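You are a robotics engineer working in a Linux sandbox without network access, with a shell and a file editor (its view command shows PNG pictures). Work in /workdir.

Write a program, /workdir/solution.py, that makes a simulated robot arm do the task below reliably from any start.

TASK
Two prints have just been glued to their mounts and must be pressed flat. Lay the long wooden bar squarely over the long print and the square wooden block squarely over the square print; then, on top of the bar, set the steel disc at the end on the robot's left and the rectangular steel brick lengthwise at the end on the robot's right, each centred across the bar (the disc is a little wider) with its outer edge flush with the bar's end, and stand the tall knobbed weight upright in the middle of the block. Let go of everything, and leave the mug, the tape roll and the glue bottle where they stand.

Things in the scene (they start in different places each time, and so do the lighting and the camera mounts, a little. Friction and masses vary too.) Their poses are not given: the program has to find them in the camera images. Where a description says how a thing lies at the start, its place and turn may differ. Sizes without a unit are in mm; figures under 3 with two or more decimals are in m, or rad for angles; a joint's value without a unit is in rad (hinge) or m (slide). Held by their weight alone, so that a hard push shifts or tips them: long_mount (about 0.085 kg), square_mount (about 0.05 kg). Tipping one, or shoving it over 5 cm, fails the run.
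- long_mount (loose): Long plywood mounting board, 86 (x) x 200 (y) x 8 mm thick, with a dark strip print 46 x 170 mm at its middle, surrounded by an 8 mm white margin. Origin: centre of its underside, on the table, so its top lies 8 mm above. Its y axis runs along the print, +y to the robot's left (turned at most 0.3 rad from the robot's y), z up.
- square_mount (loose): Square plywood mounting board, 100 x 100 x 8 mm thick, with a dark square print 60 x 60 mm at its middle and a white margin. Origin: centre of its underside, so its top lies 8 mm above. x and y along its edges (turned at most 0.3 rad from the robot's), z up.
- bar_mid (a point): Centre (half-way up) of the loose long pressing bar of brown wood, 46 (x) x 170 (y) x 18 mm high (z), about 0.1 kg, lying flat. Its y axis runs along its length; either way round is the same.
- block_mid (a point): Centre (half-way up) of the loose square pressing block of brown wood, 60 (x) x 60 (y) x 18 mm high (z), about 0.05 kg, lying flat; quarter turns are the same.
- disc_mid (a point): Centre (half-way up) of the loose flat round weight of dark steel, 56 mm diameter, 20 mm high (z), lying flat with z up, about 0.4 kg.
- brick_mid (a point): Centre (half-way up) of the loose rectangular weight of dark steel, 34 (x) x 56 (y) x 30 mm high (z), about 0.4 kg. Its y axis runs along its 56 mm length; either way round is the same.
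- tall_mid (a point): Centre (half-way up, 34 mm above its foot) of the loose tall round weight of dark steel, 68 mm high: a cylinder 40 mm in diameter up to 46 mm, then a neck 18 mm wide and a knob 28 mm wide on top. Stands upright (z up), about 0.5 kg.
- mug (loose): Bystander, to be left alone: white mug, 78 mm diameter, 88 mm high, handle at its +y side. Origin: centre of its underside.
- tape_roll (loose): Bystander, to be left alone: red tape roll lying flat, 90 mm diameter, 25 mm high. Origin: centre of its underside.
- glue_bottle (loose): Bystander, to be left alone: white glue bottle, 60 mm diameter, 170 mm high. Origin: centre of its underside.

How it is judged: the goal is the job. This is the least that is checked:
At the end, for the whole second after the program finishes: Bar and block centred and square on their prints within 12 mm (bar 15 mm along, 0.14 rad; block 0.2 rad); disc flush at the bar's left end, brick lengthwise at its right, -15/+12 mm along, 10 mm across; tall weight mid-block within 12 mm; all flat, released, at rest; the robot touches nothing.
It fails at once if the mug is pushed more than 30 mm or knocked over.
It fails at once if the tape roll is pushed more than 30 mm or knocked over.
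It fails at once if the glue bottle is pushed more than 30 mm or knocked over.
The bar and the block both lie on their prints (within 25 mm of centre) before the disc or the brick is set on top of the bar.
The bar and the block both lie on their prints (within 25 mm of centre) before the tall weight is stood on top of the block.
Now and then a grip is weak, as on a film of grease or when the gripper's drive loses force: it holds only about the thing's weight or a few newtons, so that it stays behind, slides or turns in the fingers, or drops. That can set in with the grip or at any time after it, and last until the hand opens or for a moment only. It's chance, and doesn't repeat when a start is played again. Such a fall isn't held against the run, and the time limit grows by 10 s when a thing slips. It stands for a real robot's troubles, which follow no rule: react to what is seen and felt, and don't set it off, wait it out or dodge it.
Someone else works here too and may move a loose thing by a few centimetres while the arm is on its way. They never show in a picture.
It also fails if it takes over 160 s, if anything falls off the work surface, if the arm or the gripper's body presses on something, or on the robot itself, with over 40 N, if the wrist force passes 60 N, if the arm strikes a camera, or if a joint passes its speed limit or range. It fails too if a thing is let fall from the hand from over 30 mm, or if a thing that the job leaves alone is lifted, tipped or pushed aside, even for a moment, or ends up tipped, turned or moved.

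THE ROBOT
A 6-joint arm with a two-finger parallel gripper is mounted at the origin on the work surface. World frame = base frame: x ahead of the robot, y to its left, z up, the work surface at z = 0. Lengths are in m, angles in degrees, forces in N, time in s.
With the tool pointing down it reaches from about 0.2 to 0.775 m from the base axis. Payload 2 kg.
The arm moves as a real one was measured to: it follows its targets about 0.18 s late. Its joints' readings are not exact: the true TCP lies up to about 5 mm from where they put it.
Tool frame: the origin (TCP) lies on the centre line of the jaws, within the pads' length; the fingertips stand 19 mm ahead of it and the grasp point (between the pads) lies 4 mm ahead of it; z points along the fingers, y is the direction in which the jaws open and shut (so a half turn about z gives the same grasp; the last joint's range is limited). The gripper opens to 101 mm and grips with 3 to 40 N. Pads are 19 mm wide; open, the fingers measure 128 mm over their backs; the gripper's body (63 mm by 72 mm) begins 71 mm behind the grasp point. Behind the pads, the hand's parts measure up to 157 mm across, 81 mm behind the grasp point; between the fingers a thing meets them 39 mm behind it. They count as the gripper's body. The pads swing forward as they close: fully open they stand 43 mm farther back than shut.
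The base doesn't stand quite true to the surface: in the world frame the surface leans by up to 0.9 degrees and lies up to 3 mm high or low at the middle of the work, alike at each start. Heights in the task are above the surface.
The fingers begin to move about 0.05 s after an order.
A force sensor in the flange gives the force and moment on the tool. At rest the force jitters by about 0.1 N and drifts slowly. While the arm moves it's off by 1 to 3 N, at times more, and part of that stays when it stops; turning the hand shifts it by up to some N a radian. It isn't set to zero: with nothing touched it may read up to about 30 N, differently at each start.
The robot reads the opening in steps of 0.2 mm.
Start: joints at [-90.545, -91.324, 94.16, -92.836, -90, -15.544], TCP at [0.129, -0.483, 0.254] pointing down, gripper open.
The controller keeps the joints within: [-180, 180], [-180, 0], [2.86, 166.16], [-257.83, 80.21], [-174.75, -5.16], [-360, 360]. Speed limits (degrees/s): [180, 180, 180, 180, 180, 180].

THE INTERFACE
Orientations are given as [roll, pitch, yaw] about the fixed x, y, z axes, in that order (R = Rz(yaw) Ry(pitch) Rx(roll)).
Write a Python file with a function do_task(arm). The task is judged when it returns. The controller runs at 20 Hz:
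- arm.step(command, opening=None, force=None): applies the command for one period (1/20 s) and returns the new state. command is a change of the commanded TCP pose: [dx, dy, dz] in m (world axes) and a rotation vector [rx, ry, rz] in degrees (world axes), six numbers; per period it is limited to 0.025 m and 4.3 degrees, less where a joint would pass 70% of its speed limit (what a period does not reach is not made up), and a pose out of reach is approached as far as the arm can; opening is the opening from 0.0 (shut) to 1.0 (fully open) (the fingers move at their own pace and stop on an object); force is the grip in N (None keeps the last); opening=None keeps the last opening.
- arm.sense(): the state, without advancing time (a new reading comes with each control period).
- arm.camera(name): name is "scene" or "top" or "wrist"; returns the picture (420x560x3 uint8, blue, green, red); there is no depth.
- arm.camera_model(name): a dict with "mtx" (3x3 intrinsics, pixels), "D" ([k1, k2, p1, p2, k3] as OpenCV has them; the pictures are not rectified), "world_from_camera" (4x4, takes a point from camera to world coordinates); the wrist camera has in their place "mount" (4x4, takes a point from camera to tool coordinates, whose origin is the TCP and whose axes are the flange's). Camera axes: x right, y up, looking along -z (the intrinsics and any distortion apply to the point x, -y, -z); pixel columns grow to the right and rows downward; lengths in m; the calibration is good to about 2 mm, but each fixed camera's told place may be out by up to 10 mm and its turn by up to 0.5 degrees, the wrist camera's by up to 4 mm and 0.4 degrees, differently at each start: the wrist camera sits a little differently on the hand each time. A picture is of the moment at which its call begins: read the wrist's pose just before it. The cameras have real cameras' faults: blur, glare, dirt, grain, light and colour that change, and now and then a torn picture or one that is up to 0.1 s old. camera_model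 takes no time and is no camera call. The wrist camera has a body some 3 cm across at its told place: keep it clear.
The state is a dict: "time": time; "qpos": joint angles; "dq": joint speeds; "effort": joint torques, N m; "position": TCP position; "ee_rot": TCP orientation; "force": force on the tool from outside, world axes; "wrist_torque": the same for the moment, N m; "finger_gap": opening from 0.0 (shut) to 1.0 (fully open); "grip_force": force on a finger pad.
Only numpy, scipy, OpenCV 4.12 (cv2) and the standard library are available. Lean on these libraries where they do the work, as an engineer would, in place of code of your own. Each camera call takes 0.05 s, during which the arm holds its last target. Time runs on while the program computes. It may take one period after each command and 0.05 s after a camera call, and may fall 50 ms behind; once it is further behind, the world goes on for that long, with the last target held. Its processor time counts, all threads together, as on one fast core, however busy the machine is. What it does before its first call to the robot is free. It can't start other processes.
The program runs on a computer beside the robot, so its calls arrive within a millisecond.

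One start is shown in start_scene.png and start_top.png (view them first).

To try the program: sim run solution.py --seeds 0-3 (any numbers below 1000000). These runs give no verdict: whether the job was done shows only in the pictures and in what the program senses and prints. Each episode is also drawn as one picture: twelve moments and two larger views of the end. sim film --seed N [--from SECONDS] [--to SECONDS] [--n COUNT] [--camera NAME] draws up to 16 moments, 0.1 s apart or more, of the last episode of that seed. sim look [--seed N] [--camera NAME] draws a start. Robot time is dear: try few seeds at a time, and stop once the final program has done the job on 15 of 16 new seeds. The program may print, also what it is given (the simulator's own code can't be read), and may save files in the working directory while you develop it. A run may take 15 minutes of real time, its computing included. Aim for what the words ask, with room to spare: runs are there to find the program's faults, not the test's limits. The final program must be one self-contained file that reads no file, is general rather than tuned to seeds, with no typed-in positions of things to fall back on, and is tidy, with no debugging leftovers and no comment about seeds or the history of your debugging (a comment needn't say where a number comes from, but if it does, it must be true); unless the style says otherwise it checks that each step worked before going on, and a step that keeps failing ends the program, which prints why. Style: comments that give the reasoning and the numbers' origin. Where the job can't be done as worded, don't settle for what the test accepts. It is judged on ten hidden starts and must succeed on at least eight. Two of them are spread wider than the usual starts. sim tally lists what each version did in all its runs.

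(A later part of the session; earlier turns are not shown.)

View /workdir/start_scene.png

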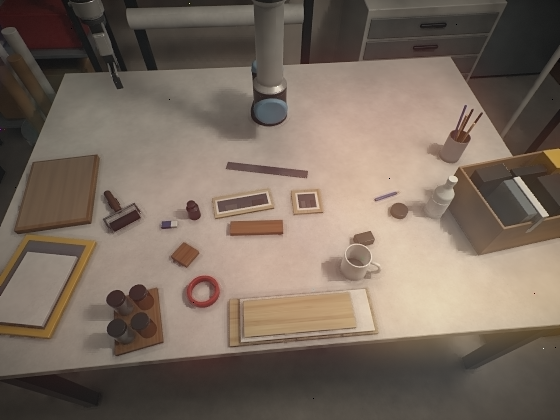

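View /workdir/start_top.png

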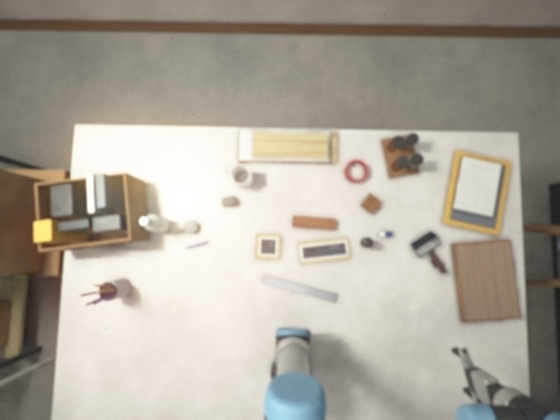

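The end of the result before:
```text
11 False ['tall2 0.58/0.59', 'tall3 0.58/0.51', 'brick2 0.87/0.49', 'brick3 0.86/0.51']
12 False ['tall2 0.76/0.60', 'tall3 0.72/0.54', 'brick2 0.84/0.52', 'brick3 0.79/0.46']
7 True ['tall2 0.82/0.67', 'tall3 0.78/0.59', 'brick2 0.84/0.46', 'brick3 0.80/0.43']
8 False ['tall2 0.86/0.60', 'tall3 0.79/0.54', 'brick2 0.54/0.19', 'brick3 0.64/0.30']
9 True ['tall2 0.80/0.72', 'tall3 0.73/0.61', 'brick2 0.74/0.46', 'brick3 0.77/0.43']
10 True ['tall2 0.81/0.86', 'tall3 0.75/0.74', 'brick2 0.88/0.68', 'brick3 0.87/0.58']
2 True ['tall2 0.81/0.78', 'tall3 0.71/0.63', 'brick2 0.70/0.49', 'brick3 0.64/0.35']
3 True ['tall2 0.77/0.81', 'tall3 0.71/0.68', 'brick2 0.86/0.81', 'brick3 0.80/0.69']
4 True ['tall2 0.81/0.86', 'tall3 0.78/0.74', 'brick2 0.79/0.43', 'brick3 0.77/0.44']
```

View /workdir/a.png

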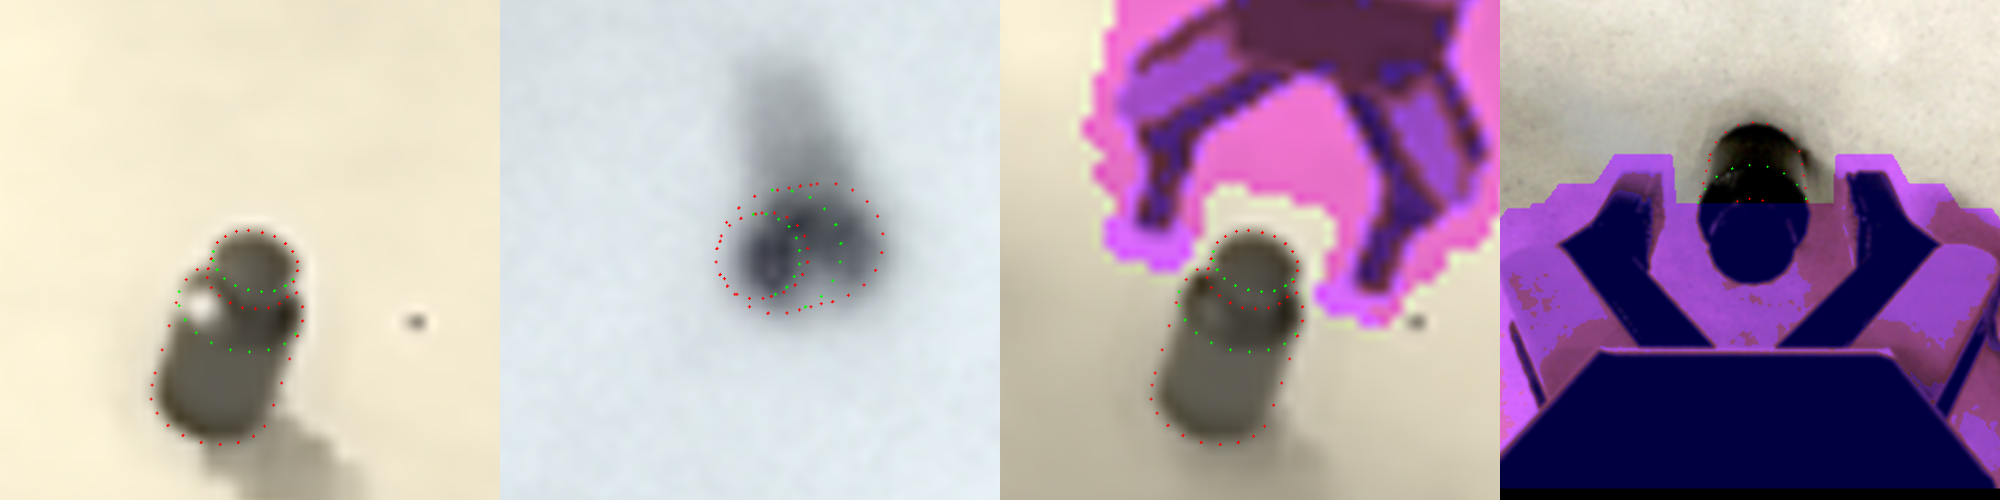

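```bash
cd /workdir && wc -l dev/vision.py dev/control.py && cat dev/head.txt && cat dev/control.py
```

```bash
cd /workdir && cat dev/vision.py
```

```text
  779 dev/vision.py
  672 dev/control.py
 1451 total
"""Press two prints: lay the bar and the block on them, then load these with three weights.

Seeing.  Every known thing is a 3D edge model, fitted to all cameras at once.  The
scene camera is sharp but told its place only roughly; the wrist camera is tied to
the robot but is sometimes so underexposed that only the mounts show well.  So a
survey first registers the cameras to each other on the mounts.

Doing.  Each piece is looked at again just before it is gripped, its support just
before it is set down, and the result afterwards.  Whatever is not in place, after a
slip or a shove, is found again and placed again.

Lengths are in m and angles in rad unless said otherwise.
"""


# --------------------------------------------------------------------- motion

PERIOD = 0.05
MAX_YAW = 3.5  # keeps the last joint, which also undoes the base's turn, well inside its 360 degrees
GRIP_FORCE = 30  # several times the 5 N that the heaviest piece weighs


class Slipped(Exception):
    """The jaws have closed further than the thing they held allows."""


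def hand_pose(x, y, z, yaw, pitch=0.):
    """The tool pointing down, its camera towards `yaw`, then swung by `pitch` about the jaws' axis."""
    return flat_pose(x, y, z, yaw) @ rigid(Rotation.from_rotvec([0, pitch, 0])) @ FLIP


class Hand:
    """Moves the tool through targets (x, y, z, yaw, pitch) given above the surface."""

    def __init__(self, arm):
        self.arm, self.state = arm, arm.sense()
        self.cameras = {name: Camera(name, arm.camera_model(name)) for name in ("scene", "top", "wrist")}
        self.commanded = reported_pose(self.state)
        pose = tool_pose(self.state)
        self.target = np.r_[pose[:3, 3], math.atan2(pose[1, 0], pose[0, 0]), 0]
        self.opening = 1.
        self.held_gap = None

    @property
    def gap(self):
        return self.state["finger_gap"] * FULL_GAP

    def step(self, target=None):
        if target is not None:
            self.target = np.array(target, float)
        wanted = np.linalg.inv(table_from_reported(self.state)) @ hand_pose(*self.target)
        turn = Rotation.from_matrix(wanted[:3, :3] @ self.commanded[:3, :3].T).as_rotvec(degrees=True)
        self.state = self.arm.step(np.r_[wanted[:3, 3] - self.commanded[:3, 3], turn],
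                                   opening=self.opening, force=GRIP_FORCE)
        self.commanded = wanted
        # The arm's load is too noisy to miss a wooden piece by; the jaws' gap is not.
        if self.held_gap is not None and self.gap < self.held_gap - .003:
            self.held_gap = None
            raise Slipped

    def move(self, target, speed=.30):
        """A straight move with an eased start and stop, whose peak speed is 1.5 times the mean."""
        start, change = self.target, np.array(target, float) - self.target
        distance = np.linalg.norm(change[:3])
        # Turns stay under 75 of the allowed 86 degrees a second, accelerations under 1.5 m/s2.
        seconds = max(distance / speed, 1.5 * np.linalg.norm(change[3:]) / math.radians(75),
                      math.sqrt(6 * distance / 1.5))
        for t in np.linspace(0, 1, math.ceil(seconds / PERIOD) + 1)[1:]:
            self.step(start + change * t * t * (3 - 2 * t))

    def move_to_height(self, z, speed=.20):
        self.move(np.r_[self.target[:2], z, self.target[3:]], speed)

    def settle(self):
        """Wait out the arm's lag, and make up for any command that the controller cut short."""
        for _ in range(3):
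            for waited in range(20):
                self.step()
                if waited >= 3 and np.abs(self.state["dq"]).max() < .5:
                    break
            miss = reported_pose(self.state) - self.commanded
            if np.linalg.norm(miss[:3, 3]) < .001 and np.abs(miss[:3, :3]).max() < .01:
                return
            self.commanded, target = reported_pose(self.state), self.target
            self.target = target + np.r_[miss[:3, 3], 0, 0]
            self.move(target)
        raise GiveUp(f"the arm does not reach {self.target.round(3)}")

    def feel_down(self, z, speed, threshold):
        """Creep down to `z`; on meeting something, back off to it and return True.

        Contact is stiff and the arm lags: touching the table at 4 mm/s peaked at up
        to 17 N.  In proportion, 10 mm/s is the most that leaves room under 60 N.
        """
        forces = [self.state["force"][2]]
        for _ in range(math.ceil(max(self.target[2] - z, 0) / speed / PERIOD) + 3):
            self.step(np.r_[self.target[:2], max(z, self.target[2] - speed * PERIOD), self.target[3:]])
            # The reading wanders, so only a rise over the last half second counts.
            if self.state["force"][2] - np.median(forces[-10:]) > threshold:
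                contact = np.r_[self.target[:2], tool_pose(self.state)[2, 3], self.target[3:]]
                self.step(contact + (0, 0, .003, 0, 0))
                self.step(contact + (0, 0, .0002, 0, 0))
                return True
            forces.append(self.state["force"][2])
        return False

    def set_gap(self, gap):
        """Order a gap; the fingers get there during the following steps."""
        self.opening = min(gap / FULL_GAP, 1.)

    def wait_for_fingers(self):
        gaps = []
        while len(gaps) < 4 or (abs(gaps[-1] - gaps[-4]) > .0003 and len(gaps) < 40):
            self.step()
            gaps.append(self.gap)

    def look(self, *names):
        """A view from each named camera, the hand at rest."""
        self.settle()
        bursts = [(self.cameras[name], [self.arm.camera(name) for _ in range(3 if name == "wrist" else 4)])
                  for name in names]
        self.step()
        return [View(camera, frames, self.state) for camera, frames in bursts]


# ------------------------------------------------------------------- planning

@dataclass(frozen=True)
class Grip:
    """How to hold a thing: the jaws' turn from its yaw, its width there, the gap to
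    approach with, and the TCP's height above its underside."""
    turn: float
    width: float
    gap: float
    height: float

    def target(self, thing, near_yaw, lift=0.):
        yaw = near_yaw + wrap(thing.yaw + self.turn - near_yaw)
        return np.array([thing.x, thing.y, thing.z + self.height + lift, yaw, 0])

    def boxes(self):
        """What the hand sweeps as it closes: as wide as when open, reaching as low as when shut."""
        boxes, shut = hand_boxes(self.gap), hand_boxes(self.width)
        boxes[:, 1, 2] = shut[:, 1, 2]
        return boxes


def footprint(thing):
    """(x, y, top) points, at most 6 mm apart, all over a thing."""
    half = thing.shape.size[:2] / 2
    local = np.array(list(itertools.product(*(np.linspace(-h, h, math.ceil(h / .003) + 1) for h in half))))
    points = local @ thing.pose[:2, :2].T + thing.xy
    points = points[thing.covers(points, .001)]
    if thing.name == "mug":  # its handle, on the +y side give or take the mug's turn
        points = np.vstack([points, thing.xy + grid((-.025, .035), (.025, .070), .005)])
    return np.c_[points, np.full(len(points), thing.top)]


def plan_distances(boxes, target, points):
    """Seen from above: the distance from each box of the upright hand to each point."""
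    local = (points[:, :2] - target[:2]) @ hand_pose(*target)[:2, :2]
    outside = np.maximum(np.maximum(boxes[:, None, 0, :2] - local, local - boxes[:, None, 1, :2]), 0)
    return np.hypot(outside[..., 0], outside[..., 1])


def clearances(boxes, target, points):
    """The sideways room, up to 30 mm, between the hand at `target` and each point that reaches its level."""
    level = points[:, 2] > (target[2] - boxes[:, 1, 2] - .0015)[:, None]
    return np.where(level, plan_distances(boxes, target, points), 1).min(0, initial=.030)


def crowding(boxes, target, solids):
    """A cost for coming within 12 mm of any of the `solids` (sets of points), and the least room."""
    rooms = np.array([clearances(boxes, target, points).min() for points in solids])
    return (30 * np.maximum(1 - rooms / .012, 0) ** 2 + 100 * (rooms < .002)).sum(), rooms.min(initial=.030)


def travel_height(boxes, start, end, points, headroom):
    """The least TCP height at which the hand passes over everything within 12 mm of its way."""
    height = headroom + boxes[:, 1, 2].max()
    count = math.ceil(np.linalg.norm(end[:2] - start[:2]) / .015 + abs(end[3] - start[3]) / .15) + 2
    for target in np.linspace(start, end, count):
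        near = points[np.abs(points[:, :2] - target[:2]).max(1) < .13]
        needed = near[:, 2] + headroom + boxes[:, 1, 2, None]
        height = needed[plan_distances(boxes, target, near) < .012].max(initial=height)
    return height


class Relief:
    """The height of everything on the table, spread by 10 mm, for checking a leaning hand."""

    CELL, ORIGIN = .005, np.array([-.2, -1.])

    def __init__(self, points):
        heights = np.zeros((280, 400), np.float32)
        np.maximum.at(heights, self.cells(points), points[:, 2])
        self.heights = cv2.dilate(heights, np.ones((5, 5)))
        shares = np.array(list(itertools.product(np.linspace(0, 1, 7), repeat=3)))
        # The fingers are left out: they straddle the piece and feel their own way.
        self.samples = np.vstack([low + shares * (high - low) for low, high in hand_boxes(.070)[4:]])

    def cells(self, points):
        return tuple(np.clip(np.rint((points[:, :2] - self.ORIGIN) / self.CELL), 0, (279, 399)).astype(int).T)

    def is_bare(self, xy):
        return not self.heights[self.cells(xy + grid((-.04, -.04), (.04, .04), .01))].any()

    def headroom(self, target):
        """The least height of the hand over what is beneath it; -inf if the arm could not hold it there."""
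        pose = hand_pose(*target)
        wrist = apply(pose, np.array([0, 0, -.314]))  # where the last two joints' axes cross
        if not .27 < math.hypot(*wrist[:2]) < .74:
            return -math.inf
        points = apply(pose, self.samples)
        return (points[:, 2] - self.heights[self.cells(points)]).min()


def grips_for(thing):
    """Every way to take a thing from above, each with a cost for what it gives up."""
    shape = thing.shape
    if shape.period:
        sides = [(k * math.pi / 2, shape.size[(k + 1) % 2]) for k in range(4)]
    else:
        sides = [(k * math.pi / 12, shape.size[0]) for k in range(24)]
    for turn, width in sides:
        if width > .07:
            continue
        # The fingertips pass 2.5 mm over the support, or over a mount or low clutter
        # beside the thing, as long as 7 mm of it is still between the pads.  Its top must
        # stay 5 mm short of the palm, 35 mm behind the TCP.
        heights = {max(tips + tip_ahead(width), shape.height - .030) for tips in (.0025, .0105, .0155)
                   if tips < shape.height - .007}
        for height in heights:
            for spare in (.018, .010):
                cost = 150 * (height - min(heights)) + (spare < .018) * 1.5 + 20 * (width - shape.size[0])
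                yield Grip(turn, width, width + spare, height), cost


def choose_release(grip, goal, yaw, solids):
    """(cost, hand target) for setting a gripped piece down as `goal`, in the best of its equal turns."""
    period, boxes, options = goal.shape.period or math.pi / 6, grip.boxes(), []
    for k in range(round(2 * math.pi / period)):
        target = grip.target(replace(goal, yaw=goal.yaw + k * period), yaw)
        cost = crowding(boxes, target, solids)[0] + .5 * abs(target[3] - yaw) + 10 * (abs(target[3]) > MAX_YAW)
        options.append((cost, target))
    return min(options, key=lambda option: option[0])


# ----------------------------------------------------------------------- task

# What each piece goes on, in the order of work: both wooden pieces before any weight.
SUPPORTS = {"bar": "long_mount", "block": "square_mount", "disc": "bar", "brick": "bar", "tall": "block"}
SEEN = 0.25  # the least score at which a thing counts as found; true fits score 0.3 to 0.8
# How far from its goal a piece may be when just placed, and how far before finished
# work is undone: the latter is the task's 10 mm less 2 mm for the error in seeing.
TIGHT, LOOSE = 0.004, 0.008


class Job:
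    def __init__(self, arm):
        self.hand = Hand(arm)
        self.things, self.home, self.doubles, self.clutter = {}, {}, [], np.zeros((0, 3))
        self.tries, self.placings = Counter(), Counter()
        self.accepted, self.fallen, self.carried = set(), set(), None

    def say(self, text):
        print(f"{self.hand.state['time']:6.1f} s  {text}")

    # ---- seeing

    def survey(self):
        """Look over the table from five places, register the cameras and find everything."""
        hand, start = self.hand, self.hand.target
        for last_round in (False, True):
            views = hand.look("scene", "top")  # at the start the arm is out of both pictures' way
            mounts = find_mounts(views)
            right, left = sorted(mounts, key=lambda mount: mount.y)
            # The mounts show even in a dark wrist picture, and seeing them with the
            # hand turned both ways tells the wrist camera's own offset.  At this
            # height the hand clears the bottle, the tallest thing, by over 100 mm.
            stops = [(right.x, right.y + .02, -80), (.52, -.30, -15), (.55, 0, 0), (.50, .36, 15),
                     (left.x, left.y - .02, 85)]
            for x, y, yaw in stops:
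                hand.move((np.clip(x, .33, .62), y, .28, math.radians(yaw), 0), speed=.35)  # well within reach
                views += hand.look("wrist")
            # The views have to show the same scene.  The smallest piece has some 50 edge pixels.
            if last_round or vanished_edges(views[0], hand.look("scene")[0]) < 25:
                break
            self.say("something moved during the survey; looking again")
            hand.move(start)
        things, self.doubles = find_all(mounts, views)
        for thing in things:
            if thing.name in (*SUPPORTS, *MOUNTS) and thing.score < SEEN:
                raise GiveUp(f"cannot find the {thing.name}")
        self.things = {t.name: t for t in things}
        self.home = dict(self.things)
        LOG('doubles',[t.name for t in self.doubles],*self.doubles, *things)
        self.clutter = find_clutter(views, things)
        self.say("found " + ", ".join(f"{t.name} ({t.x:.3f}, {t.y:.3f})" for t in things))

    def observe(self, *names):
        """Fit the named things afresh, and any other nearby that is no longer where it was.

        Returns those of the names that could not be seen.
        """
        views = self.hand.look("scene", "wrist")
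        unseen = [name for name in names if not self.relocate(name, views)]
        for thing in list(self.things.values()):
            if thing.name not in (*names, self.carried) and np.linalg.norm(thing.xy - self.hand.target[:2]) < .30:
< truncated lines 313-395 >
...  def next_move(self):
        """The next (piece, whether it is only to be put aside), or None when all is in place."""
        for name in SUPPORTS:
            # A piece is placed a second time for TIGHT's sake, if that leaves time for the rest.
            strict = name not in self.accepted and self.placings[name] < 2 and self.hand.state["time"] < 110
            if self.misfit(name) < (TIGHT if strict else LOOSE):
                self.accepted.add(name)
                continue
            riders = self.riders(name)
            return (riders[0], True) if riders else (name, False)
        return None

    # ---- moving pieces

    def solids(self, but=None, near=None):
        """The footprints of the known things, or of those that a hand at `near` could touch."""
        return [footprint(t) for t in (*self.things.values(), *self.doubles) if t.name != but
                and (near is None or np.linalg.norm(t.xy - near.xy) < t.shape.radius + .14)]

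    def travel(self, end, boxes, headroom, but=None, speed=.30):
        """Up, across and down to `end`, no higher than the things on the way ask."""
        hand = self.hand
        points = np.vstack([*self.solids(but), self.clutter])
        height = max(end[2], travel_height(boxes, hand.target, end, points, headroom))
        if height > hand.target[2] + .001:
            hand.move_to_height(height)
        hand.move(np.r_[end[:2], height, end[3:]], speed)
        hand.move(end, .20)

    def choose_grip(self, thing, goal):
        """The grip with the most room around it and the least turning; also its yaw and its room."""
        here, there = self.solids(thing.name, thing), self.solids(thing.name, goal)
        clutter = self.clutter[np.hypot(*(self.clutter[:, :2] - thing.xy).T) < .14]
        best = (math.inf,)
        for grip, cost in grips_for(thing):
            boxes, pick = grip.boxes(), grip.target(thing, self.hand.target[3])
            pick[3] = wrap(pick[3]) if abs(pick[3]) > MAX_YAW else pick[3]
            crowded, room = crowding(boxes, pick, here)
            cost += crowded + .3 * abs(pick[3] - self.hand.target[3])
            # Clutter is known less surely (the eraser's white half does not show,
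            # a dark shadow does), so it is given more room but is less feared.
            rooms = clearances(boxes, pick, clutter)
            cost += 8 * (1 - rooms.min(initial=.030) / .030) ** 2 + .15 * (rooms < .005).sum()
            if thing.name in self.fallen and grip.width > thing.shape.size[:2].min():
                cost += 10  # only the narrow grip tells whether the brick is on its side
            if cost < best[0]:
                cost += choose_release(grip, goal, pick[3], there)[0]
                if cost < best[0]:
                    best = cost, grip, pick[3], rooms.min(initial=room)
        return best[1:]

    def close_in(self, name, goal):
        """Hover over a piece until it is found where expected; returns (grip, yaw, room), or None.

        The last look is from just above it, since the descent that follows must
        not meet a piece that someone has moved.
        """
        hand, plan = self.hand, None
        for headroom in (.070, .018, .018, .018):
            thing, fresh = self.things[name], plan is None
            grip, yaw, _ = plan = plan or self.choose_grip(thing, goal)
            hand.set_gap(grip.gap)
            above = grip.target(thing, yaw, thing.shape.height + headroom + tip_ahead(grip.gap) - grip.height)
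            if fresh:
                self.travel(above, hand_boxes(max(grip.gap, hand.gap)), .6 * headroom)
            else:
                hand.move(above)
            if self.observe(name):
                self.say(f"the {name} is not where it was")
                self.find_again(name)
                return None
            now = self.things[name]
            turn = wrap(now.yaw - thing.yaw, thing.shape.period) if thing.shape.period else 0
            if np.linalg.norm(now.xy - thing.xy) > .006 or abs(turn) > .15:
                plan = None
            elif headroom < .070:
                # The fingers hide part of it from here, so the look before counts as much.
                x, y = (now.xy + thing.xy) / 2
                self.things[name] = replace(now, x=x, y=y, yaw=thing.yaw + turn / 2)
                return plan
        return None

    def take_hold(self, name, low, width, gap, felt):
        """Go down to `low`, feeling the way for the last `felt`, and grip; returns whether that worked."""
        hand = self.hand
        above = np.r_[low[:2], hand.target[2], low[3:]]
        hand.move(above)
        hand.move_to_height(min(low[2] + felt, above[2]), .10)
        hand.settle()
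        if hand.feel_down(low[2], .010, 4) and hand.target[2] > low[2] + .001:
            self.say(f"a fingertip met something beside the {name}")
            tips = np.array([(0, side * (gap / 2 + .007), tip_ahead(gap)) for side in (-1, 1)])
            self.clutter = np.vstack([self.clutter, apply(hand_pose(*hand.target), tips)])
            hand.move(above)
            return False
        hand.set_gap(0)
        hand.wait_for_fingers()
        # The pads give: the gap reads 0.5 to 2 mm under a piece's width, 0.7 mm on the brick.
        felt_width, thing = hand.gap + .001, self.things[name]
        on_side = name == "brick" and not thing.toppled and abs(felt_width - thing.shape.height) < .002
        if on_side or abs(felt_width - width) > .003:
            self.say(f"the jaws shut to {1e3 * felt_width:.0f} mm on the {name}, not {1e3 * width:.0f}")
            self.let_go(gap)
            if on_side:
                self.things[name] = replace(thing, form="on its side", yaw=thing.yaw + math.pi / 2)
            else:
                self.find_again(name)
            return False
        hand.held_gap, self.carried = hand.gap, name
        return True

    def let_go(self, gap):
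        """Open to `gap` and rise clear of the piece; the pads overlap none by more than 50 mm."""
        self.hand.held_gap = self.carried = None
        self.hand.set_gap(gap)
        self.hand.wait_for_fingers()
        self.hand.move_to_height(self.hand.target[2] + .070)

    def set_down(self, low, sag):
        """Lower the held piece until it rests; it should at `low`, but may hang up to `sag` lower."""
        hand = self.hand
        hand.move(low + (0, 0, sag + .002, 0, 0))
        hand.settle()
        if hand.feel_down(low[2] + .0015, .010, 4):
            hand.move_to_height(hand.target[2] + .001)
            hand.settle()
        # 7 N is more than any piece weighs, so it is truly seated.  Should it miss its
        # support, it is taken on down to the table, 26 mm lower at most, and not dropped.
        hand.feel_down(low[2] - .030, .004, 7)
        LOG('contact', round(1e3*(hand.target[2] - low[2]),1))

    def put(self, name, grip, aside, sag):
        """Carry the held piece to its goal, look at the support again, and set it down.

        Returns whether it was only put aside.
        """
        shape, base = SHAPES[name], SUPPORTS[name]
        half = np.abs(flat_pose(0, 0, 0, grip.turn if shape.period else 0)[:2, :2]) @ shape.size[:2] / 2
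        boxes = np.vstack([hand_boxes(grip.width), [[(*-half, 0), (*half, grip.height + sag)]]])
        goal = self.goal(name, aside)
        for _ in range(3):
            _, low = choose_release(grip, goal, self.hand.target[3], self.solids(name, goal))
            # Carried low and at a moderate pace, a piece that slips falls only a little way.
            self.travel(low + (0, 0, sag + .010, 0, 0), boxes, .008, but=name, speed=.20)
            self.things[name] = replace(goal, z=goal.z + sag + .010)
            if not aside and self.observe(base):
                self.say(f"the {base} cannot be made out past the hand; relying on the last look")
            if not aside and base in WOODS and self.misfit(base) > LOOSE:
                self.say(f"the {base} is off its print; taking the {name} back")
                return self.put(name, grip, True, sag)
            before, goal = goal, self.goal(name, aside)
            if np.linalg.norm(goal.xy - before.xy) < .006:
                break
        self.set_down(np.r_[goal.xy, low[2], low[3] + wrap(goal.yaw - before.yaw, math.pi / 2), 0], sag)
        self.things[name] = goal
        return aside

    def after_slip(self, name):
        """Returns True if the piece is still between the fingers; otherwise finds where it fell."""
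        hand = self.hand
        x, y = tool_pose(hand.state)[:2, 3]
        hand.wait_for_fingers()
        if hand.gap > .008:
            self.say(f"the {name} has shifted in the fingers")
            hand.held_gap = hand.gap
            return True
        self.say(f"the {name} slipped out of the fingers")
        self.things[name], self.carried = replace(self.things[name], x=x, y=y), None
        self.find_again(name)
        return False

    def transfer(self, name, aside):
        """One try at moving a piece; whatever comes of it is recorded in self.things."""
        plan = self.close_in(name, self.goal(name, aside))
        if plan is None:
            return
        (grip, yaw, room), thing = plan, self.things[name]
        LOG('grip', grip, yaw, room)
        # The descent is felt from where a fingertip could meet unseen clutter, 15 mm high; from
        # the piece's top if the way is tight or the piece may be lying askew after a fall.
        careful = room < .004 or name in self.fallen
        felt = (thing.top + .006 if careful else .015) + tip_ahead(grip.gap) - thing.z - grip.height
        if not self.take_hold(name, grip.target(thing, yaw), grip.width, grip.gap, max(felt, 0)):
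            return
        # A piece can slide down unnoticed as far as the pads overlap it (the tall weight's
        # shoulder is 46 mm up); once the gap has changed, by its whole height.
        sag = min(thing.shape.height, .046) - grip.height + tip_ahead(grip.width)
        while True:
            try:
                aside = self.put(name, grip, aside, sag)
                break
            except Slipped:
                if not self.after_slip(name):
                    return
                sag = thing.shape.height
        self.let_go(grip.gap)
        self.placings[name] += not aside
        if name in self.observe(name, SUPPORTS[name]):
            self.find_again(name)
        self.say(f"set the {name} " + ("aside" if aside else f"down, {1e3 * self.misfit(name):.1f} mm from its goal"))

    def plan_righting(self, thing):
        """Hand targets that take a toppled piece leaning 45 degrees one way and set it down leaning the other."""
        relief = Relief(np.vstack([*self.solids(thing.name), self.clutter]))

        def leaning(xy, centre_height, yaw, pitch):
            # The TCP stays 8 mm short of the piece's centre, for the palm's and the fingertips' sake.
            return np.r_[apply(hand_pose(*xy, centre_height, yaw, pitch), np.array([0, 0, -.008])), yaw, pitch]

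        # At first the hand leans towards the end that is to be on top, its camera below or above.
        headings = thing.yaw + math.pi / 2 + np.arange(0, 2 * math.pi - .1, thing.shape.period)
        takes = [leaning(thing.xy, thing.z + thing.shape.size[2] / 2, wrap(heading + turn), pitch)
                 for heading in headings for turn, pitch in ((0, math.pi / 4), (math.pi, -math.pi / 4))]
        take = max(takes, key=relief.headroom)
        if relief.headroom(take) > .003:
            for xy in sorted(around(thing, .20, .04), key=lambda xy: np.linalg.norm(xy - thing.xy)):
                for turn in np.radians([0, 45, -45, 90, -90]) if relief.is_bare(xy) else ():
                    leave = leaning(xy, thing.shape.size[1] / 2, take[3] + turn, -take[4])
                    # The swing is made 70 mm up, which leaves 30 mm even at the worst allowed here.
                    way = min(relief.headroom(target) for target in np.linspace(take, leave, 12))
                    if relief.headroom(leave) > .010 and way > -.040:
                        return take, leave
        raise GiveUp(f"the {thing.name} has toppled where there is no room to right it")

    def right_up(self, name):
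        """One try at standing a toppled weight on the table again."""
        hand = self.hand
        if self.close_in(name, self.home[name]) is None:
            return
        thing = self.things[name]
        take, leave = self.plan_righting(thing)
        width, lift = thing.shape.size[0], np.array([0, 0, .070, 0, 0])
        hand.set_gap(width + .018)
        hand.move_to_height(.20)
        hand.move(np.r_[take[:2], .20, take[3:]])
        if not self.take_hold(name, take, width, width + .018, felt=.035):
            hand.move_to_height(.20)
            hand.move(np.r_[hand.target[:4], 0])
            return
        try:
            hand.move(take + lift)
            hand.move(leave + lift, speed=.15)
            self.set_down(leave, sag=.015)
        except Slipped:
            if not self.after_slip(name):
                return
            hand.held_gap = None
            hand.feel_down(0, .010, 4)
        self.let_go(width + .018)
        self.things[name] = replace(thing, x=hand.target[0], y=hand.target[1])
        self.find_again(name)

    def inspect(self):
        """Look at the whole job from above; from a second side too if something seems amiss."""
        middle = (self.things["long_mount"].xy + self.things["square_mount"].xy) / 2
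        for yaw in (0, .8):
            self.travel(np.r_[middle, .25, yaw, 0], hand_boxes(self.hand.gap), .040)
            unseen = self.observe(*MOUNTS, *SUPPORTS)
            if not unseen and self.next_move() is None:
                return
        for name in unseen:
            if name in MOUNTS:
                raise GiveUp(f"cannot see the {name} to confirm the result")
            self.find_again(name)

    def run(self):
        self.survey()
        while True:
            move = self.next_move()
            # Neither finish nor undo finished work on the strength of one close look.
            if move is None or move[0] in self.accepted:
                self.inspect()
                move = self.next_move()
            if move is None:
                self.say("done; off by " + ", ".join(f"{n} {1e3 * self.misfit(n):.1f}" for n in SUPPORTS) + " mm")
                return
            name, aside = move
            self.accepted.discard(name)
            self.tries[name] += 1
            if self.tries[name] > 6:
                raise GiveUp(f"the {name} is still not in place after six tries")
            if self.things[name].toppled:
                self.right_up(name)
            else:
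                self.transfer(name, aside)


def do_task(arm):
    cv2.setNumThreads(1)  # the time of all threads counts, and small pictures gain nothing from more
    job = Job(arm)
    try:
        job.run()
    except GiveUp as reason:
        job.say(f"stopping: {reason}")
```

```text
import itertools
import math
from collections import Counter
from dataclasses import dataclass, replace
from functools import cached_property

import cv2
import numpy as np
from scipy.spatial.transform import Rotation


class GiveUp(Exception):
    """A step keeps failing; the message says which."""


# ---------------------------------------------------------------- calibration

# What stays the same at every start: the errors of the joints' readings (rad)
# and the plane of the surface, z = Z0 + DX x + DY y.  Both were fitted together
# to wrist pictures and to eight fingertip touches on the surface.  Everything
# below works in a frame in which that plane is z = 0.
JOINT_ERRORS = np.array([0, 4.55, -8.37, -5.12, -5.04, -4.26]) * 1e-3
SURFACE_Z0, SURFACE_DX, SURFACE_DY = -0.00483, 0.00706, 0.01088

# Denavit-Hartenberg (d, a, alpha) of a UR5e, which matches the reported poses to
# within 1 mm; it serves only to turn the joint errors into a tool correction.
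LINKS = [(.1625, 0, 90), (0, -.425, 0), (0, -.3922, 0), (.1333, 0, 90), (.0997, 0, -90), (.0996, 0, 0)]

# How far the fingertips stand ahead of the TCP at each gap: 19 mm when shut,
# less the swing measured by touching the surface at these nine gaps.
FULL_GAP = 0.101
TIP_GAPS = FULL_GAP * np.array([0, .2, .35, .46, .6, .7, .8, .9, 1])
TIP_AHEAD = 0.019 - 1e-3 * np.array([0, 1.5, 3.9, 6.4, 10.9, 15.2, 20.9, 28.6, 42.3])


def rigid(rotation=None, shift=(0, 0, 0)):
    matrix = np.eye(4)
    if rotation is not None:
        matrix[:3, :3] = rotation.as_matrix()
    matrix[:3, 3] = shift
    return matrix


def apply(matrix, points):
    return points @ matrix[:3, :3].T + matrix[:3, 3]


def flat_pose(x, y, z, yaw):
    c, s = math.cos(yaw), math.sin(yaw)
    return np.array([[c, -s, 0, x], [s, c, 0, y], [0, 0, 1, z], [0, 0, 0, 1.]])


def wrap(angle, period=2 * math.pi):
    return (angle + period / 2) % period - period / 2


def tip_ahead(gap):
    return float(np.interp(gap, TIP_GAPS, TIP_AHEAD))


WORLD_FROM_TABLE = rigid(Rotation.from_rotvec([SURFACE_DY, -SURFACE_DX, 0]), (0, 0, SURFACE_Z0))
TABLE_FROM_WORLD = np.linalg.inv(WORLD_FROM_TABLE)
FLIP = np.diag([1., -1, -1, 1])  # half turn about x: tool pointing down, camera axes to OpenCV's


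LINK_POSES = [rigid(Rotation.from_euler("x", twist, degrees=True), (a, 0, d)) for d, a, twist in LINKS]


def flange_pose(joints):
    pose = flat_pose(0, 0, 0, math.pi)
    for angle, link in zip(joints, LINK_POSES):
        pose = pose @ flat_pose(0, 0, 0, angle) @ link
    return pose


def table_from_reported(state):
    """Takes a tool pose as the controller counts it to the true one above the surface."""
    joints = np.radians(state["qpos"])
    return TABLE_FROM_WORLD @ flange_pose(joints + JOINT_ERRORS) @ np.linalg.inv(flange_pose(joints))


def reported_pose(state):
    return rigid(Rotation.from_euler("xyz", state["ee_rot"], degrees=True), state["position"])


def tool_pose(state):
    return table_from_reported(state) @ reported_pose(state)


# --------------------------------------------------------------------- shapes
# A shape's outline(eye) gives, in its own frame, points on the edges seen from
# `eye`, a direction along each edge, a direction out of the shape, and a tone:
# +1 where the inside should be the darker side, -1 the lighter, 0 unknown.

def box_corners(low, high):
    return np.array([(x, y, z) for x in (low[0], high[0]) for y in (low[1], high[1])
                     for z in (low[2], high[2])], float)


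class Box:
    """A cuboid; `frames` are (width, length, tone) rectangles drawn on its top."""

    def __init__(self, width, length, height, tone=1, frames=()):
        self.size = np.array([width, length, height])
        self.height, self.radius, self.tone = height, math.hypot(width, length) / 2, tone
        self.period = math.pi / 2 if width == length else math.pi
        self.parts = [box_corners(self.size * (-.5, -.5, 0), self.size * (.5, .5, 1))]
        axes, middle = np.eye(3), np.array([0, 0, height / 2])
        rows = []

        def edge(centre, along, span, face_a, face_b, drawn_tone=0):
            count = max(1, round(span / 0.012))
            for t in (np.arange(count) + .5) / count - .5:
                rows.append([*(centre + along * span * t), *along, *face_a, *face_b, drawn_tone])

        for k in range(3):
            i, j = (k + 1) % 3, (k + 2) % 3
            for a in (axes[i], -axes[i]):
                for b in (axes[j], -axes[j]):
                    edge(middle + (a + b) * self.size / 2, axes[k], self.size[k], a, b)
        for *sides, drawn_tone in frames:
            for k in (0, 1):
                for a in (axes[k], -axes[k]):
                    edge(2 * middle + a * sides[k] / 2, axes[1 - k], sides[1 - k], a, axes[2], drawn_tone)
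        rows = np.array(rows)
        self.points, self.along, self.face_a, self.face_b = np.split(rows[:, :12], 4, axis=1)
        self.drawn = rows[:, 12]

    def outline(self, eye):
        sight = eye - self.points
        a, b = ((sight * face).sum(1) > 0 for face in (self.face_a, self.face_b))
        # An edge between a seen and a hidden face is part of the silhouette.
        tone = np.where(self.drawn != 0, self.drawn, self.tone * (a != b))
        out = np.where((a & (self.drawn == 0))[:, None], self.face_b, self.face_a)
        seen = a | b
        return self.points[seen], self.along[seen], out[seen], tone[seen]


class Turned:
    """A stack of (radius, bottom, top) cylinders; `bore` is the radius of a hole in its top."""

    def __init__(self, *cylinders, tone=1, bore=None, dome=0.):
        self.cylinders, self.tone, self.bore = cylinders, tone, bore
        self.height, self.radius, self.period = cylinders[-1][2] + dome, cylinders[0][0], 0
        self.size = np.array([2 * self.radius, 2 * self.radius, self.height])
        turn = (np.arange(20) + .5) * math.pi / 10
        self.spokes = np.c_[np.cos(turn), np.sin(turn), 0 * turn]
        self.parts = [np.vstack([self.spokes * r + (0, 0, z) for z in ends]) for r, *ends in cylinders]

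    def outline(self, eye):
        up, spokes = np.array([0, 0, 1.]), self.spokes
        round_ = spokes[:, [1, 0, 2]] * (-1, 1, 0)
        rows = []
        for r, bottom, top in self.cylinders:
            wall = spokes @ eye > r
            for z, cap in ((bottom, eye[2] < bottom), (top, eye[2] > top)):
                out = np.where(wall[:, None], up if z == top else -up, spokes)
                rows.append(np.c_[spokes * r + up * z, round_, out, self.tone * (wall != cap)][wall | cap])
            distance = math.hypot(eye[0], eye[1])
            if distance > r:
                count = max(1, round((top - bottom) / 0.012))
                for side in (-1, 1):
                    turn = math.atan2(eye[1], eye[0]) + side * math.acos(r / distance)
                    c, s = math.cos(turn), math.sin(turn)
                    rows.append([[r * c, r * s, bottom + (top - bottom) * (i + .5) / count,
                                  0, 0, 1, c, s, 0, self.tone] for i in range(count)])
        if self.bore:
            rows.append(np.c_[spokes * self.bore + up * self.height, round_, spokes, np.zeros(len(spokes))])
        rows = np.vstack(rows)
        if len(self.cylinders) > 1:
            rows = rows[~self.hides(rows[:, :3], eye)]
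        return rows[:, :3], rows[:, 3:6], rows[:, 6:9], rows[:, 9]

    def hides(self, points, eye):
        """Whether the sight line to each point passes through one of the cylinders."""
        sight = eye - points
        nearest = -(points[:, :2] * sight[:, :2]).sum(1) / ((sight[:, :2] ** 2).sum(1) + 1e-12)
        hidden = np.zeros(len(points), bool)
        for r, bottom, top in self.cylinders:
            a, b = ((z - points[:, 2]) / (sight[:, 2] + 1e-12) for z in (bottom, top))
            enter, leave = np.maximum(np.minimum(a, b), 1e-4), np.maximum(a, b)
            closest = points[:, :2] + sight[:, :2] * np.clip(nearest, enter, leave)[:, None]
            hidden |= (leave > enter) & (np.hypot(*closest.T) < 0.95 * r)
        return hidden


class Lying:
    """A Turned shape on its side, its top end towards +y."""

    def __init__(self, upright):
        r, length = upright.radius, upright.height
        self.upright = upright
        self.lay = rigid(Rotation.from_euler("x", -90, degrees=True), (0, -length / 2, r))
        self.size = np.array([2 * r, length, 2 * r])
        self.height, self.radius, self.period = 2 * r, math.hypot(r, length / 2), 2 * math.pi
        self.parts = [apply(self.lay, part) for part in upright.parts]

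    def outline(self, eye):
        turn = self.lay[:3, :3]
        points, along, out, tone = self.upright.outline((eye - self.lay[:3, 3]) @ turn)
        return apply(self.lay, points), along @ turn.T, out @ turn.T, tone


# Sizes from the task.  Those it leaves out (the square print's margin, the bores, the
# bottle's neck) and the tall weight's rounded edges are estimated from the pictures.
SHAPES = {
    "long_mount": Box(.086, .200, .008, frames=[(.046, .170, 1), (.062, .186, -1)]),
    "square_mount": Box(.100, .100, .008, frames=[(.060, .060, 1), (.076, .076, -1)]),
    "long_mount covered": Box(.086, .200, .008, frames=[(.062, .186, -1)]),
    "square_mount covered": Box(.100, .100, .008, frames=[(.076, .076, -1)]),
    "bar": Box(.046, .170, .018),
    "block": Box(.060, .060, .018),
    "disc": Turned((.028, 0, .020)),
    "brick": Box(.034, .056, .030),
    "tall": Turned((.020, 0, .045), (.0135, .058, .066), dome=.002),
    "tape": Turned((.045, 0, .025), bore=.034),
    "mug": Turned((.039, 0, .088), tone=0, bore=.035),
    "bottle": Turned((.030, 0, .115), (.013, .135, .170), tone=0),
}
# How a dropped weight may come to lie; a quarter turn about its x axis rights each of them.
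SHAPES.update({"brick on its side": Box(.056, .030, .034), "brick on its end": Box(.034, .030, .056),
               "tall lying": Lying(SHAPES["tall"])})
# The forms to look for after a fall.  On its side the brick looks as it does upright: only the jaws can tell.
FALLEN_FORMS = {"brick": ("", "on its end"), "tall": ("", "lying")}
MOUNTS = ("long_mount", "square_mount")
WOODS = ("bar", "block")


@dataclass(frozen=True)
class Thing:
    """A shape resting with its underside at height z; `score` is how well pictures bore it out."""
    name: str
    x: float
    y: float
    yaw: float = 0.
    z: float = 0.
    score: float = 0.
    form: str = ""  # names a variant in SHAPES

    @property
    def shape(self):
        return SHAPES[f"{self.name} {self.form}".strip()]

    @property
    def xy(self):
        return np.array([self.x, self.y])

    @property
    def top(self):
        return self.z + self.shape.height

    @property
    def pose(self):
        return flat_pose(self.x, self.y, self.z, self.yaw)

    @property
    def toppled(self):
        return self.form not in ("", "covered")

    def parts(self):
        return [apply(self.pose, part) for part in self.shape.parts]

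    def covers(self, points, margin=0.):
        """Whether each (x, y) lies within `margin` of the footprint."""
        local = (np.atleast_2d(points) - self.xy) @ self.pose[:2, :2]
        if isinstance(self.shape, Turned):
            return np.hypot(*local.T) < self.shape.radius + margin
        return (np.abs(local) < self.shape.size[:2] / 2 + margin).all(1)


def hand_boxes(gap):
    """The hand as (low, high) boxes in the tool frame: fingers, links, body, camera, wrist.

    Sizes are the task's: a finger is (128 - 101) / 2 mm thick, and the links
    stand (157 - 101) / 2 mm outside the pads' faces.
    """
    tip, half = tip_ahead(gap), gap / 2
    boxes = []
    for side in (-1, 1):
        for depth, outer, behind, ahead in ((.010, .0135, .032, 0), (.013, .021, .045, .028)):
            low, high = sorted((side * half, side * (half + outer)))
            boxes.append(((-depth, low, tip - behind), (depth, high, tip - ahead)))
    boxes.append(((-.014, -half - .028, -.090), (.014, half + .028, min(tip - .042, -.035))))
    boxes.append(((-.032, -.036, -.125), (.032, .036, -.067)))
    boxes.append(((-.038, -.038, -.230), (.038, .038, -.125)))
    boxes.append(((0, -.018, -.230), (.104, .030, -.132)))
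    boxes.append(((-.060, -.060, -.400), (.060, .060, -.230)))
    return np.array(boxes)


# --------------------------------------------------------------------- vision

class Camera:
    def __init__(self, name, model):
        self.name, self.K = name, np.array(model["mtx"], float)
        self.maps = cv2.initUndistortRectifyMap(self.K, np.array(model["D"], float), None, self.K,
                                                (560, 420), cv2.CV_32FC1)
        self.on_hand = "mount" in model
        self.told = (model["mount"] if self.on_hand else TABLE_FROM_WORLD @ model["world_from_camera"]) @ FLIP
        # Correction to the told pose (shift, rotation vector, in camera axes)
        # and its expected size, somewhat under the task's bounds.
        self.fix = np.zeros(6)
        self.spread = np.repeat([.0025, .004] if self.on_hand else [.008, .005], 3)


FAINT_EDGE = 0.045  # relative slope per pixel at which an edge counts half


def grey(image):
    return cv2.transform(image, np.full((1, 3), 1 / 3))


def glare(image):
    """The veil of light on a picture: where the table is near white, most of the darkest level nearby."""
    darkest = cv2.resize(cv2.erode(np.minimum.reduce(cv2.split(image)), np.ones((4, 4))), None, fx=.25, fy=.25,
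                         interpolation=cv2.INTER_NEAREST)
    table = cv2.blur(cv2.dilate(darkest, np.ones((9, 9))), (9, 9))
    veil = np.minimum(cv2.blur(cv2.erode(darkest, np.ones((13, 13))), (7, 7)), .8 * table)
    return cv2.resize(.8 * veil * np.clip((table - 190) / 50, 0, 1), (560, 420))


class Edges:
    """The slopes of a three-channel image, and a map of its thinned edges."""

    def __init__(self, image, gain):
        self.slopes = gx, gy = [cv2.Sobel(image, cv2.CV_32F, *order, scale=1 / 8) * gain
                                for order in ((1, 0), (0, 1))]
        xx, yy, xy = grey(gx * gx), grey(gy * gy), grey(gx * gy)
        energy = xx + yy + 1e-9
        ridge = cv2.Canny((gx * 1e4).astype(np.int16), (gy * 1e4).astype(np.int16), 80, 160, L2gradient=True) > 0
        weight = ridge * energy / (energy + FAINT_EDGE ** 2)
        # Doubled angle (direction regardless of sign), then the direction towards the lighter side.
        self.map = cv2.merge([weight * c for c in ((xx - yy) / energy, 2 * xy / energy,
                                                   grey(gx) / np.sqrt(energy), grey(gy) / np.sqrt(energy))])
        self.blurred = {}

    def field(self, sigma):
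        """The map blurred by about `sigma` pixels, scaled so that a clear edge peaks at 1."""
        sigma = 2 ** max(0, round(math.log2(sigma)))
        if sigma not in self.blurred:
            self.blurred[sigma] = cv2.GaussianBlur(self.map, (0, 0), sigma).reshape(-1, 4) * (2.5 * sigma)
        return self.blurred[sigma]
< truncated lines 343-481 >
...ges between its own faces hardly show.
        weights = np.where(tone == 0, .4, 1)
        weights *= view.trust(thing) / weights.sum()
        total += (np.minimum(match, 1) * seen) @ weights
        sight += seen @ weights
    return total / (sight + .3), sight


def edge_offsets(view, thing, mask, reach):
    """For each edge point, how far along its normal the picture's edge lies, and the Jacobians.

    Returns offsets in pixels, weights, and the offsets' derivatives by the
    thing's (x, y, yaw) and by the camera's correction.
    """
    points, pixels, normals, tone = view.outline(thing)
    count, seen = len(points), mask.take(pixel_index(pixels)) > 0
    if seen.sum() < 6:
        return None
    points, pixels, normals, tone = points[seen], pixels[seen], normals[seen], tone[seen]
    size = view.pixel_size(thing)
    window = max(reach / size, 1.2)
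    steps = np.arange(-math.ceil(4 * window), math.ceil(4 * window) + 1) / 2
    probes = (pixels[:, None] + normals[:, None] * steps[:, None]).astype(np.float32)
    slope = sum(cv2.remap(g, probes, None, cv2.INTER_CUBIC) * normals[:, k, None, None]
                for k, g in enumerate(view.edges_for(thing).slopes))
    strength = np.sqrt((slope ** 2).mean(2)) * np.where(slope.sum(2) * tone[:, None] < 0, .3, 1)
    left, mid, right = strength[:, :-2], strength[:, 1:-1], strength[:, 2:]
    merit = (mid > left) * (mid >= right) * mid / (mid + 2 * FAINT_EDGE) * np.exp(-.5 * (steps[1:-1] / window) ** 2)
    best = np.arange(len(points)), merit.argmax(1)
    left, mid, right = left[best], mid[best], right[best]
    offsets = steps[1:-1][best[1]] + .25 * np.clip((right - left) / (2 * mid - left - right + 1e-9), -1, 1)
    weights = (merit[best] > 0) * mid ** 2 / (mid ** 2 + FAINT_EDGE ** 2) / (1 + (offsets / (.6 * window)) ** 2) ** 2
    # Errors along an outline are correlated, so a view counts as ten points,
    # each good to 0.3 pixels and 1 mm.
    weights = weights * view.trust(thing) * 10 / count / (.3 ** 2 + (.001 / size) ** 2)

    local = apply(view.extrinsic, points)
    by_point = np.c_[normals, -(normals * local[:, :2]).sum(1) / local[:, 2]] * view.camera.K[0, 0] / local[:, 2:]
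    by_shift = by_point @ view.extrinsic[:3, :2]
    arm = points[:, :2] - thing.xy
    by_yaw = (by_shift[:, 1] * arm[:, 0] - by_shift[:, 0] * arm[:, 1]) * bool(thing.shape.period)
    return offsets, weights, np.c_[by_shift, by_yaw], np.c_[by_point, np.cross(local, by_point)]


def fit(things, views, masks, cameras=(), reaches=(.005, .004, .003, .002, .002)):
    """Gauss-Newton fit of the things' poses, and of `cameras`' corrections, to the edges.

    masks[i][j] is thing i's clear mask in view j; each round looks for edges
    within the next of `reaches`.
    """
    things, cameras = list(things), list(cameras)
    first = 3 * len(things)
    for reach in reaches:
        # Damping keeps a pose in place along any direction that no edge pins down.
        prior = np.concatenate([[.005, .005, .1]] * len(things) + [c.spread for c in cameras]) ** -2.
        normal = np.diag(prior)
        pull = -prior * np.concatenate([np.zeros(first)] + [c.fix for c in cameras])
        for i, thing in enumerate(things):
            for view, mask in zip(views, masks[i]):
                found = edge_offsets(view, thing, mask, reach)
                if found is None:
                    continue
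                offsets, weights, jacobian, by_camera = found
                columns = np.arange(3) + 3 * i
                if view.camera in cameras:
                    columns = np.r_[columns, np.arange(6) + first + 6 * cameras.index(view.camera)]
                    jacobian = np.c_[jacobian, by_camera]
                normal[np.ix_(columns, columns)] += jacobian.T * weights @ jacobian
                pull[columns] += jacobian.T @ (weights * offsets)
        step = np.linalg.solve(normal, pull)
        things = [replace(t, x=t.x + dx, y=t.y + dy, yaw=t.yaw + turn)
                  for t, (dx, dy, turn) in zip(things, step[:first].reshape(-1, 3))]
        for camera, change in zip(cameras, step[first:].reshape(-1, 6)):
            camera.fix = camera.fix + change
        if cameras:
            for view in views:
                view.aim()
    return [replace(t, score=support(t, views, m)[0][0]) for t, m in zip(things, masks)]


def grid(low, high, step):
    return np.stack(np.meshgrid(*(np.arange(a, b + 1e-6, step) for a, b in zip(low, high)), indexing="ij"),
                    -1).reshape(-1, 2)


def search(seed, places, views, others=(), count=4, turn=math.pi):
    """The best few poses of a thing like `seed` among (x, y) `places`, within `turn` of its yaw.

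    `others` are known things: they hide it, and it cannot stand inside them.
    """
    shape = seed.shape
    others = [t for t in others if t.name != seed.name]
    for other in others:
        if other.top > seed.z + .004 and other.z < seed.top - .004:
            places = places[~other.covers(places, shape.size[:2].min() / 2 - .006)]
    yaws = [seed.yaw]
    if shape.period:  # in steps that move the corners by 10 mm
        span = min(2 * turn, shape.period)
        steps = math.ceil(span * shape.radius / .010) | 1
        yaws = seed.yaw + (np.arange(steps) - steps // 2) * span / steps
    # The outline changes little within a 150 mm tile, so it is worked out once for each.
    rough = []
    tiles = np.floor((places - places.min(0, initial=9)) / .150) @ (1, 100)
    for tile in np.unique(tiles):
        spots = places[tiles == tile]
        centre = spots.mean(0)
        here = replace(seed, x=centre[0], y=centre[1])
        near = facing(views, here, 60)
        masks = [v.mask_for(here, others) for v in near]
        scores = np.array([support(replace(here, yaw=yaw), near, masks, spots - centre, .003, 40)[0]
                           for yaw in yaws])
        rough.append(np.c_[spots, np.take(yaws, scores.argmax(0)), scores.max(0)])
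    rough, found = np.vstack(rough + [np.zeros((0, 4))]), []
    while len(rough) and len(found) < count:
        x, y, yaw, _ = rough[rough[:, 3].argmax()]
        rough = rough[np.hypot(rough[:, 0] - x, rough[:, 1] - y) > .012]
        thing = replace(seed, x=x, y=y, yaw=yaw)
        found.append(polish(thing, views, others))
    return sorted(found, key=lambda t: -t.score)


def polish(thing, views, others):
    """Fit one thing; a fine scan half-way keeps it off neighbouring parallel edges."""
    views = facing(views, thing)
    masks = [v.mask_for(thing, others) for v in views]
    thing, = fit([thing], views, [masks], reaches=(.005, .003))
    shifts = grid((-.009, -.009), (.009, .009), .0015)
    x, y = thing.xy + shifts[support(thing, views, masks, shifts)[0].argmax()]
    return fit([replace(thing, x=x, y=y)], views, [masks], reaches=(.003, .002, .002))[0]


def facing(views, thing, spare=25):
    """The views whose frame, widened by `spare` pixels, holds the thing's centre."""
    centre = np.array([thing.x, thing.y, thing.z])
    return [v for v in views if (np.abs(v.project(centre) - (280, 210)) < np.add((280, 210), spare)).all()]


def around(thing, reach, step=.005):
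    return grid(thing.xy - reach, thing.xy + reach, step)


def work_area(views=(), step=.007, rim=0.):
    """Places ahead of the robot that the hand can reach from above, and a `rim` beyond them.

    Given fixed cameras' views, only places where one of them shows something.
    """
    places = grid((.20, -.62 - rim), (.80 + rim, .62 + rim), step)
    reach = np.hypot(*places.T)
    keep = (reach > .26) & (reach < .80 + rim)
    if views:
        points = np.c_[places, np.full(len(places), .015)]
        keep &= np.any([cv2.dilate(v.contrast, np.ones((3, 3))).take(pixel_index(v.project(points))) > .3
                        for v in views], axis=0)
    return places[keep]


def find_mounts(fixed):
    """The mounts as the scene camera puts them; they are large and unmistakable."""
    scene = [v for v in fixed if v.camera.name == "scene"]
    mounts = []
    for name in MOUNTS:  # they are turned by 0.3 rad at most
        mounts.append(search(Thing(name, 0, 0), work_area(fixed), scene, mounts, count=3, turn=.5)[0])
    return mounts


def register(rough, views):
    """Correct the cameras' told poses with the mounts, and return these refitted.

    The hand's camera is the link to the robot.  A fixed camera may put things
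    20 mm off, too far for the edge fit, so it is first shifted by the mean
    disagreement.
    """
    hand = [v for v in views if v.camera.on_hand]
    mounts = []
    for guess in rough:
        mount = search(guess, around(guess, .030), hand, count=3, turn=.06)[0]
        if mount.score < .4:  # a true one scores about 0.7 here: glare has misled the scene camera
            mount = search(replace(guess, yaw=0), work_area(), hand, mounts, count=3, turn=.5)[0]
        mounts.append(mount)
    for view in views:
        if not view.camera.on_hand:
            seen = [search(t, around(t, .030), [view], count=3, turn=.02)[0] for t in mounts]
            apart = np.average([a.xy - b.xy for a, b in zip(seen, mounts)], axis=0,
                               weights=[max(t.score, .01) ** 2 for t in seen])
            view.camera.fix[:3] += view.extrinsic[:3, :2] @ apart
            view.aim()
    return adjust(mounts, views, (.005, .004, .004, .003, .003, .002))


def adjust(things, views, reaches=(.003, .002, .002)):
    """Fit the things and the cameras' corrections together."""
    cameras = list(dict.fromkeys(v.camera for v in views))
    return fit(things, views, [[v.mask_for(t, things) for v in views] for t in things], cameras, reaches)


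def solidity(thing, views, others):
    """How much the thing's silhouette stands out from a band around it, from 0 to about 1."""
    values = []
    for view in facing(views, thing, -20):
        inside = np.zeros((420, 560), np.uint8)
        for part in thing.parts():
            cv2.fillConvexPoly(inside, cv2.convexHull(np.rint(view.project(part)).astype(np.int32)), 1)
        width = 2 * round(.008 / view.pixel_size(thing)) + 1
        clear = view.mask_for(thing, others)
        band = (cv2.dilate(inside, np.ones((width, width))) - inside) * clear
        if band.any() and (inside * clear).any():
            marked = np.minimum(view.contrast / .45, 1)
            values.append(cv2.mean(marked, inside * clear)[0] - cv2.mean(marked, band)[0])
    return np.mean(values or [0])


def own_support(thing, views, others):
    """The thing's score without the edges that known things account for.

    The bare end of the bar, for one, matches the brick's outline fairly well.
    """
    masks = []
    for view in views:
        mask = view.mask_for(thing, others)
        for other in others:
            _, pixels, normals, _ = view.outline(other)
            along = normals[:, ::-1] * (1, -1) * .007 / view.pixel_size(other)
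            cv2.polylines(mask, np.rint(np.stack([pixels - along, pixels + along], 1)).astype(np.int32), False, 0, 2)
        masks.append(mask)
    return support(thing, views, masks)[0][0]


def find_all(mounts, views):
    """Register the cameras and find every known thing, the plainest ones first.

    Also returns the doubles: other places that match a bystander nearly as well.
    """
    things = register(mounts, views)
    fixed = [v for v in views if not v.camera.on_hand]
    clear = [v for v in views if not v.murky]
    doubles = []

    def add_bystander(name):
        # A brush pot can pass for the mug.  Of matches about equally good, the one nearest the mounts
        # gets the name; the hand keeps clear of the others too.  Bystanders may stand beyond reach.
        found = search(Thing(name, 0, 0), work_area(rim=.10), clear, things, count=6)
        best = max(found[0].score, 0)
        things.append(min([t for t in found if t.score > .85 * best] or found[:1],
                          key=lambda t: np.linalg.norm(2 * t.xy - mounts[0].xy - mounts[1].xy) - t.score))
        doubles.extend(t for t in found if t.score > .7 * best)

    things.append(search(Thing("bar", 0, 0), work_area(fixed), clear, things, count=3)[0])
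    add_bystander("tape")
    add_bystander("mug")
    things = adjust(things, views)
    # Small dark things resemble each other and the clutter: weigh their area as
    # well as their edges, and take the best way to give each name its own object.
    places = work_area(fixed, .006)
    options = [[replace(t, score=t.score + .5 * solidity(t, clear, things))
                for t in search(Thing(name, 0, 0), places, clear, things, count=6)]
               for name in ("block", "disc", "brick", "tall")]
    DEBUG.extend(sum(options,[]))
    ways = [way for way in itertools.product(*options)
            if all(math.hypot(a.x - b.x, a.y - b.y) > .035 for a, b in itertools.combinations(way, 2))]
    if not ways:
        raise GiveUp("cannot tell the block and the three weights apart")
    things += max(ways, key=lambda way: sum(t.score for t in way))
    add_bystander("bottle")  # white on white, it is the faintest; found last, it cannot take a piece's place
    doubles = [d for d in doubles if not any(t.covers(d.xy, d.shape.radius)[0] for t in things)]
    return adjust(things, views), doubles


def vanished_edges(before, after):
    """How many strong edge pixels of the work area are gone in a later view of the same camera."""
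    area = np.zeros((420, 560), np.uint8)
    area.flat[pixel_index(before.project(np.c_[work_area(), np.zeros(len(work_area()))]))] = 1
    area = cv2.dilate(area, np.ones((5, 5))) & before.clear_mask() & after.clear_mask()
    old, new = (np.hypot(*cv2.split(v.shade_edges.map)[:2]) for v in (before, after))
    return int(((old > .7) & (cv2.dilate(new, np.ones((3, 3))) < .25) & (area > 0)).sum())


def find_clutter(views, things):
    """(x, y, top) points of whatever else stands on the table.

    A place counts up to the height at which two or more views still agree that
    something is there; shadows, which lie flat and have no tint, mostly do not.
    """
    places = grid((.22, -.70), (.88, .70), .005)
    for thing in things:
        places = places[~thing.covers(places, .011)]  # a thing's own shadow is darkest next to it
    views = [v for v in views if not v.murky]
    masks = [v.clear_mask(things) for v in views]
    points = []
    for height, top in ((.006, .013), (.025, .045), (.060, .090), (.100, .130), (.140, .180)):
        index = [pixel_index(v.project(np.c_[places, np.full(len(places), height)])) for v in views]
        seen = np.array([m.take(i) > 0 for m, i in zip(masks, index)])
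        level = np.ma.array([np.minimum(v.contrast.take(i), .8) for v, i in zip(views, index)], mask=~seen)
        keep = level.mean(0).filled(0) > .45
        if points:
            keep &= (level.min(0).filled(0) > .45) & (seen.sum(0) > 1)
        places = places[keep]
        points.append(np.c_[places, np.full(len(places), top)])
    return np.vstack(points)
DEBUG=[]
```

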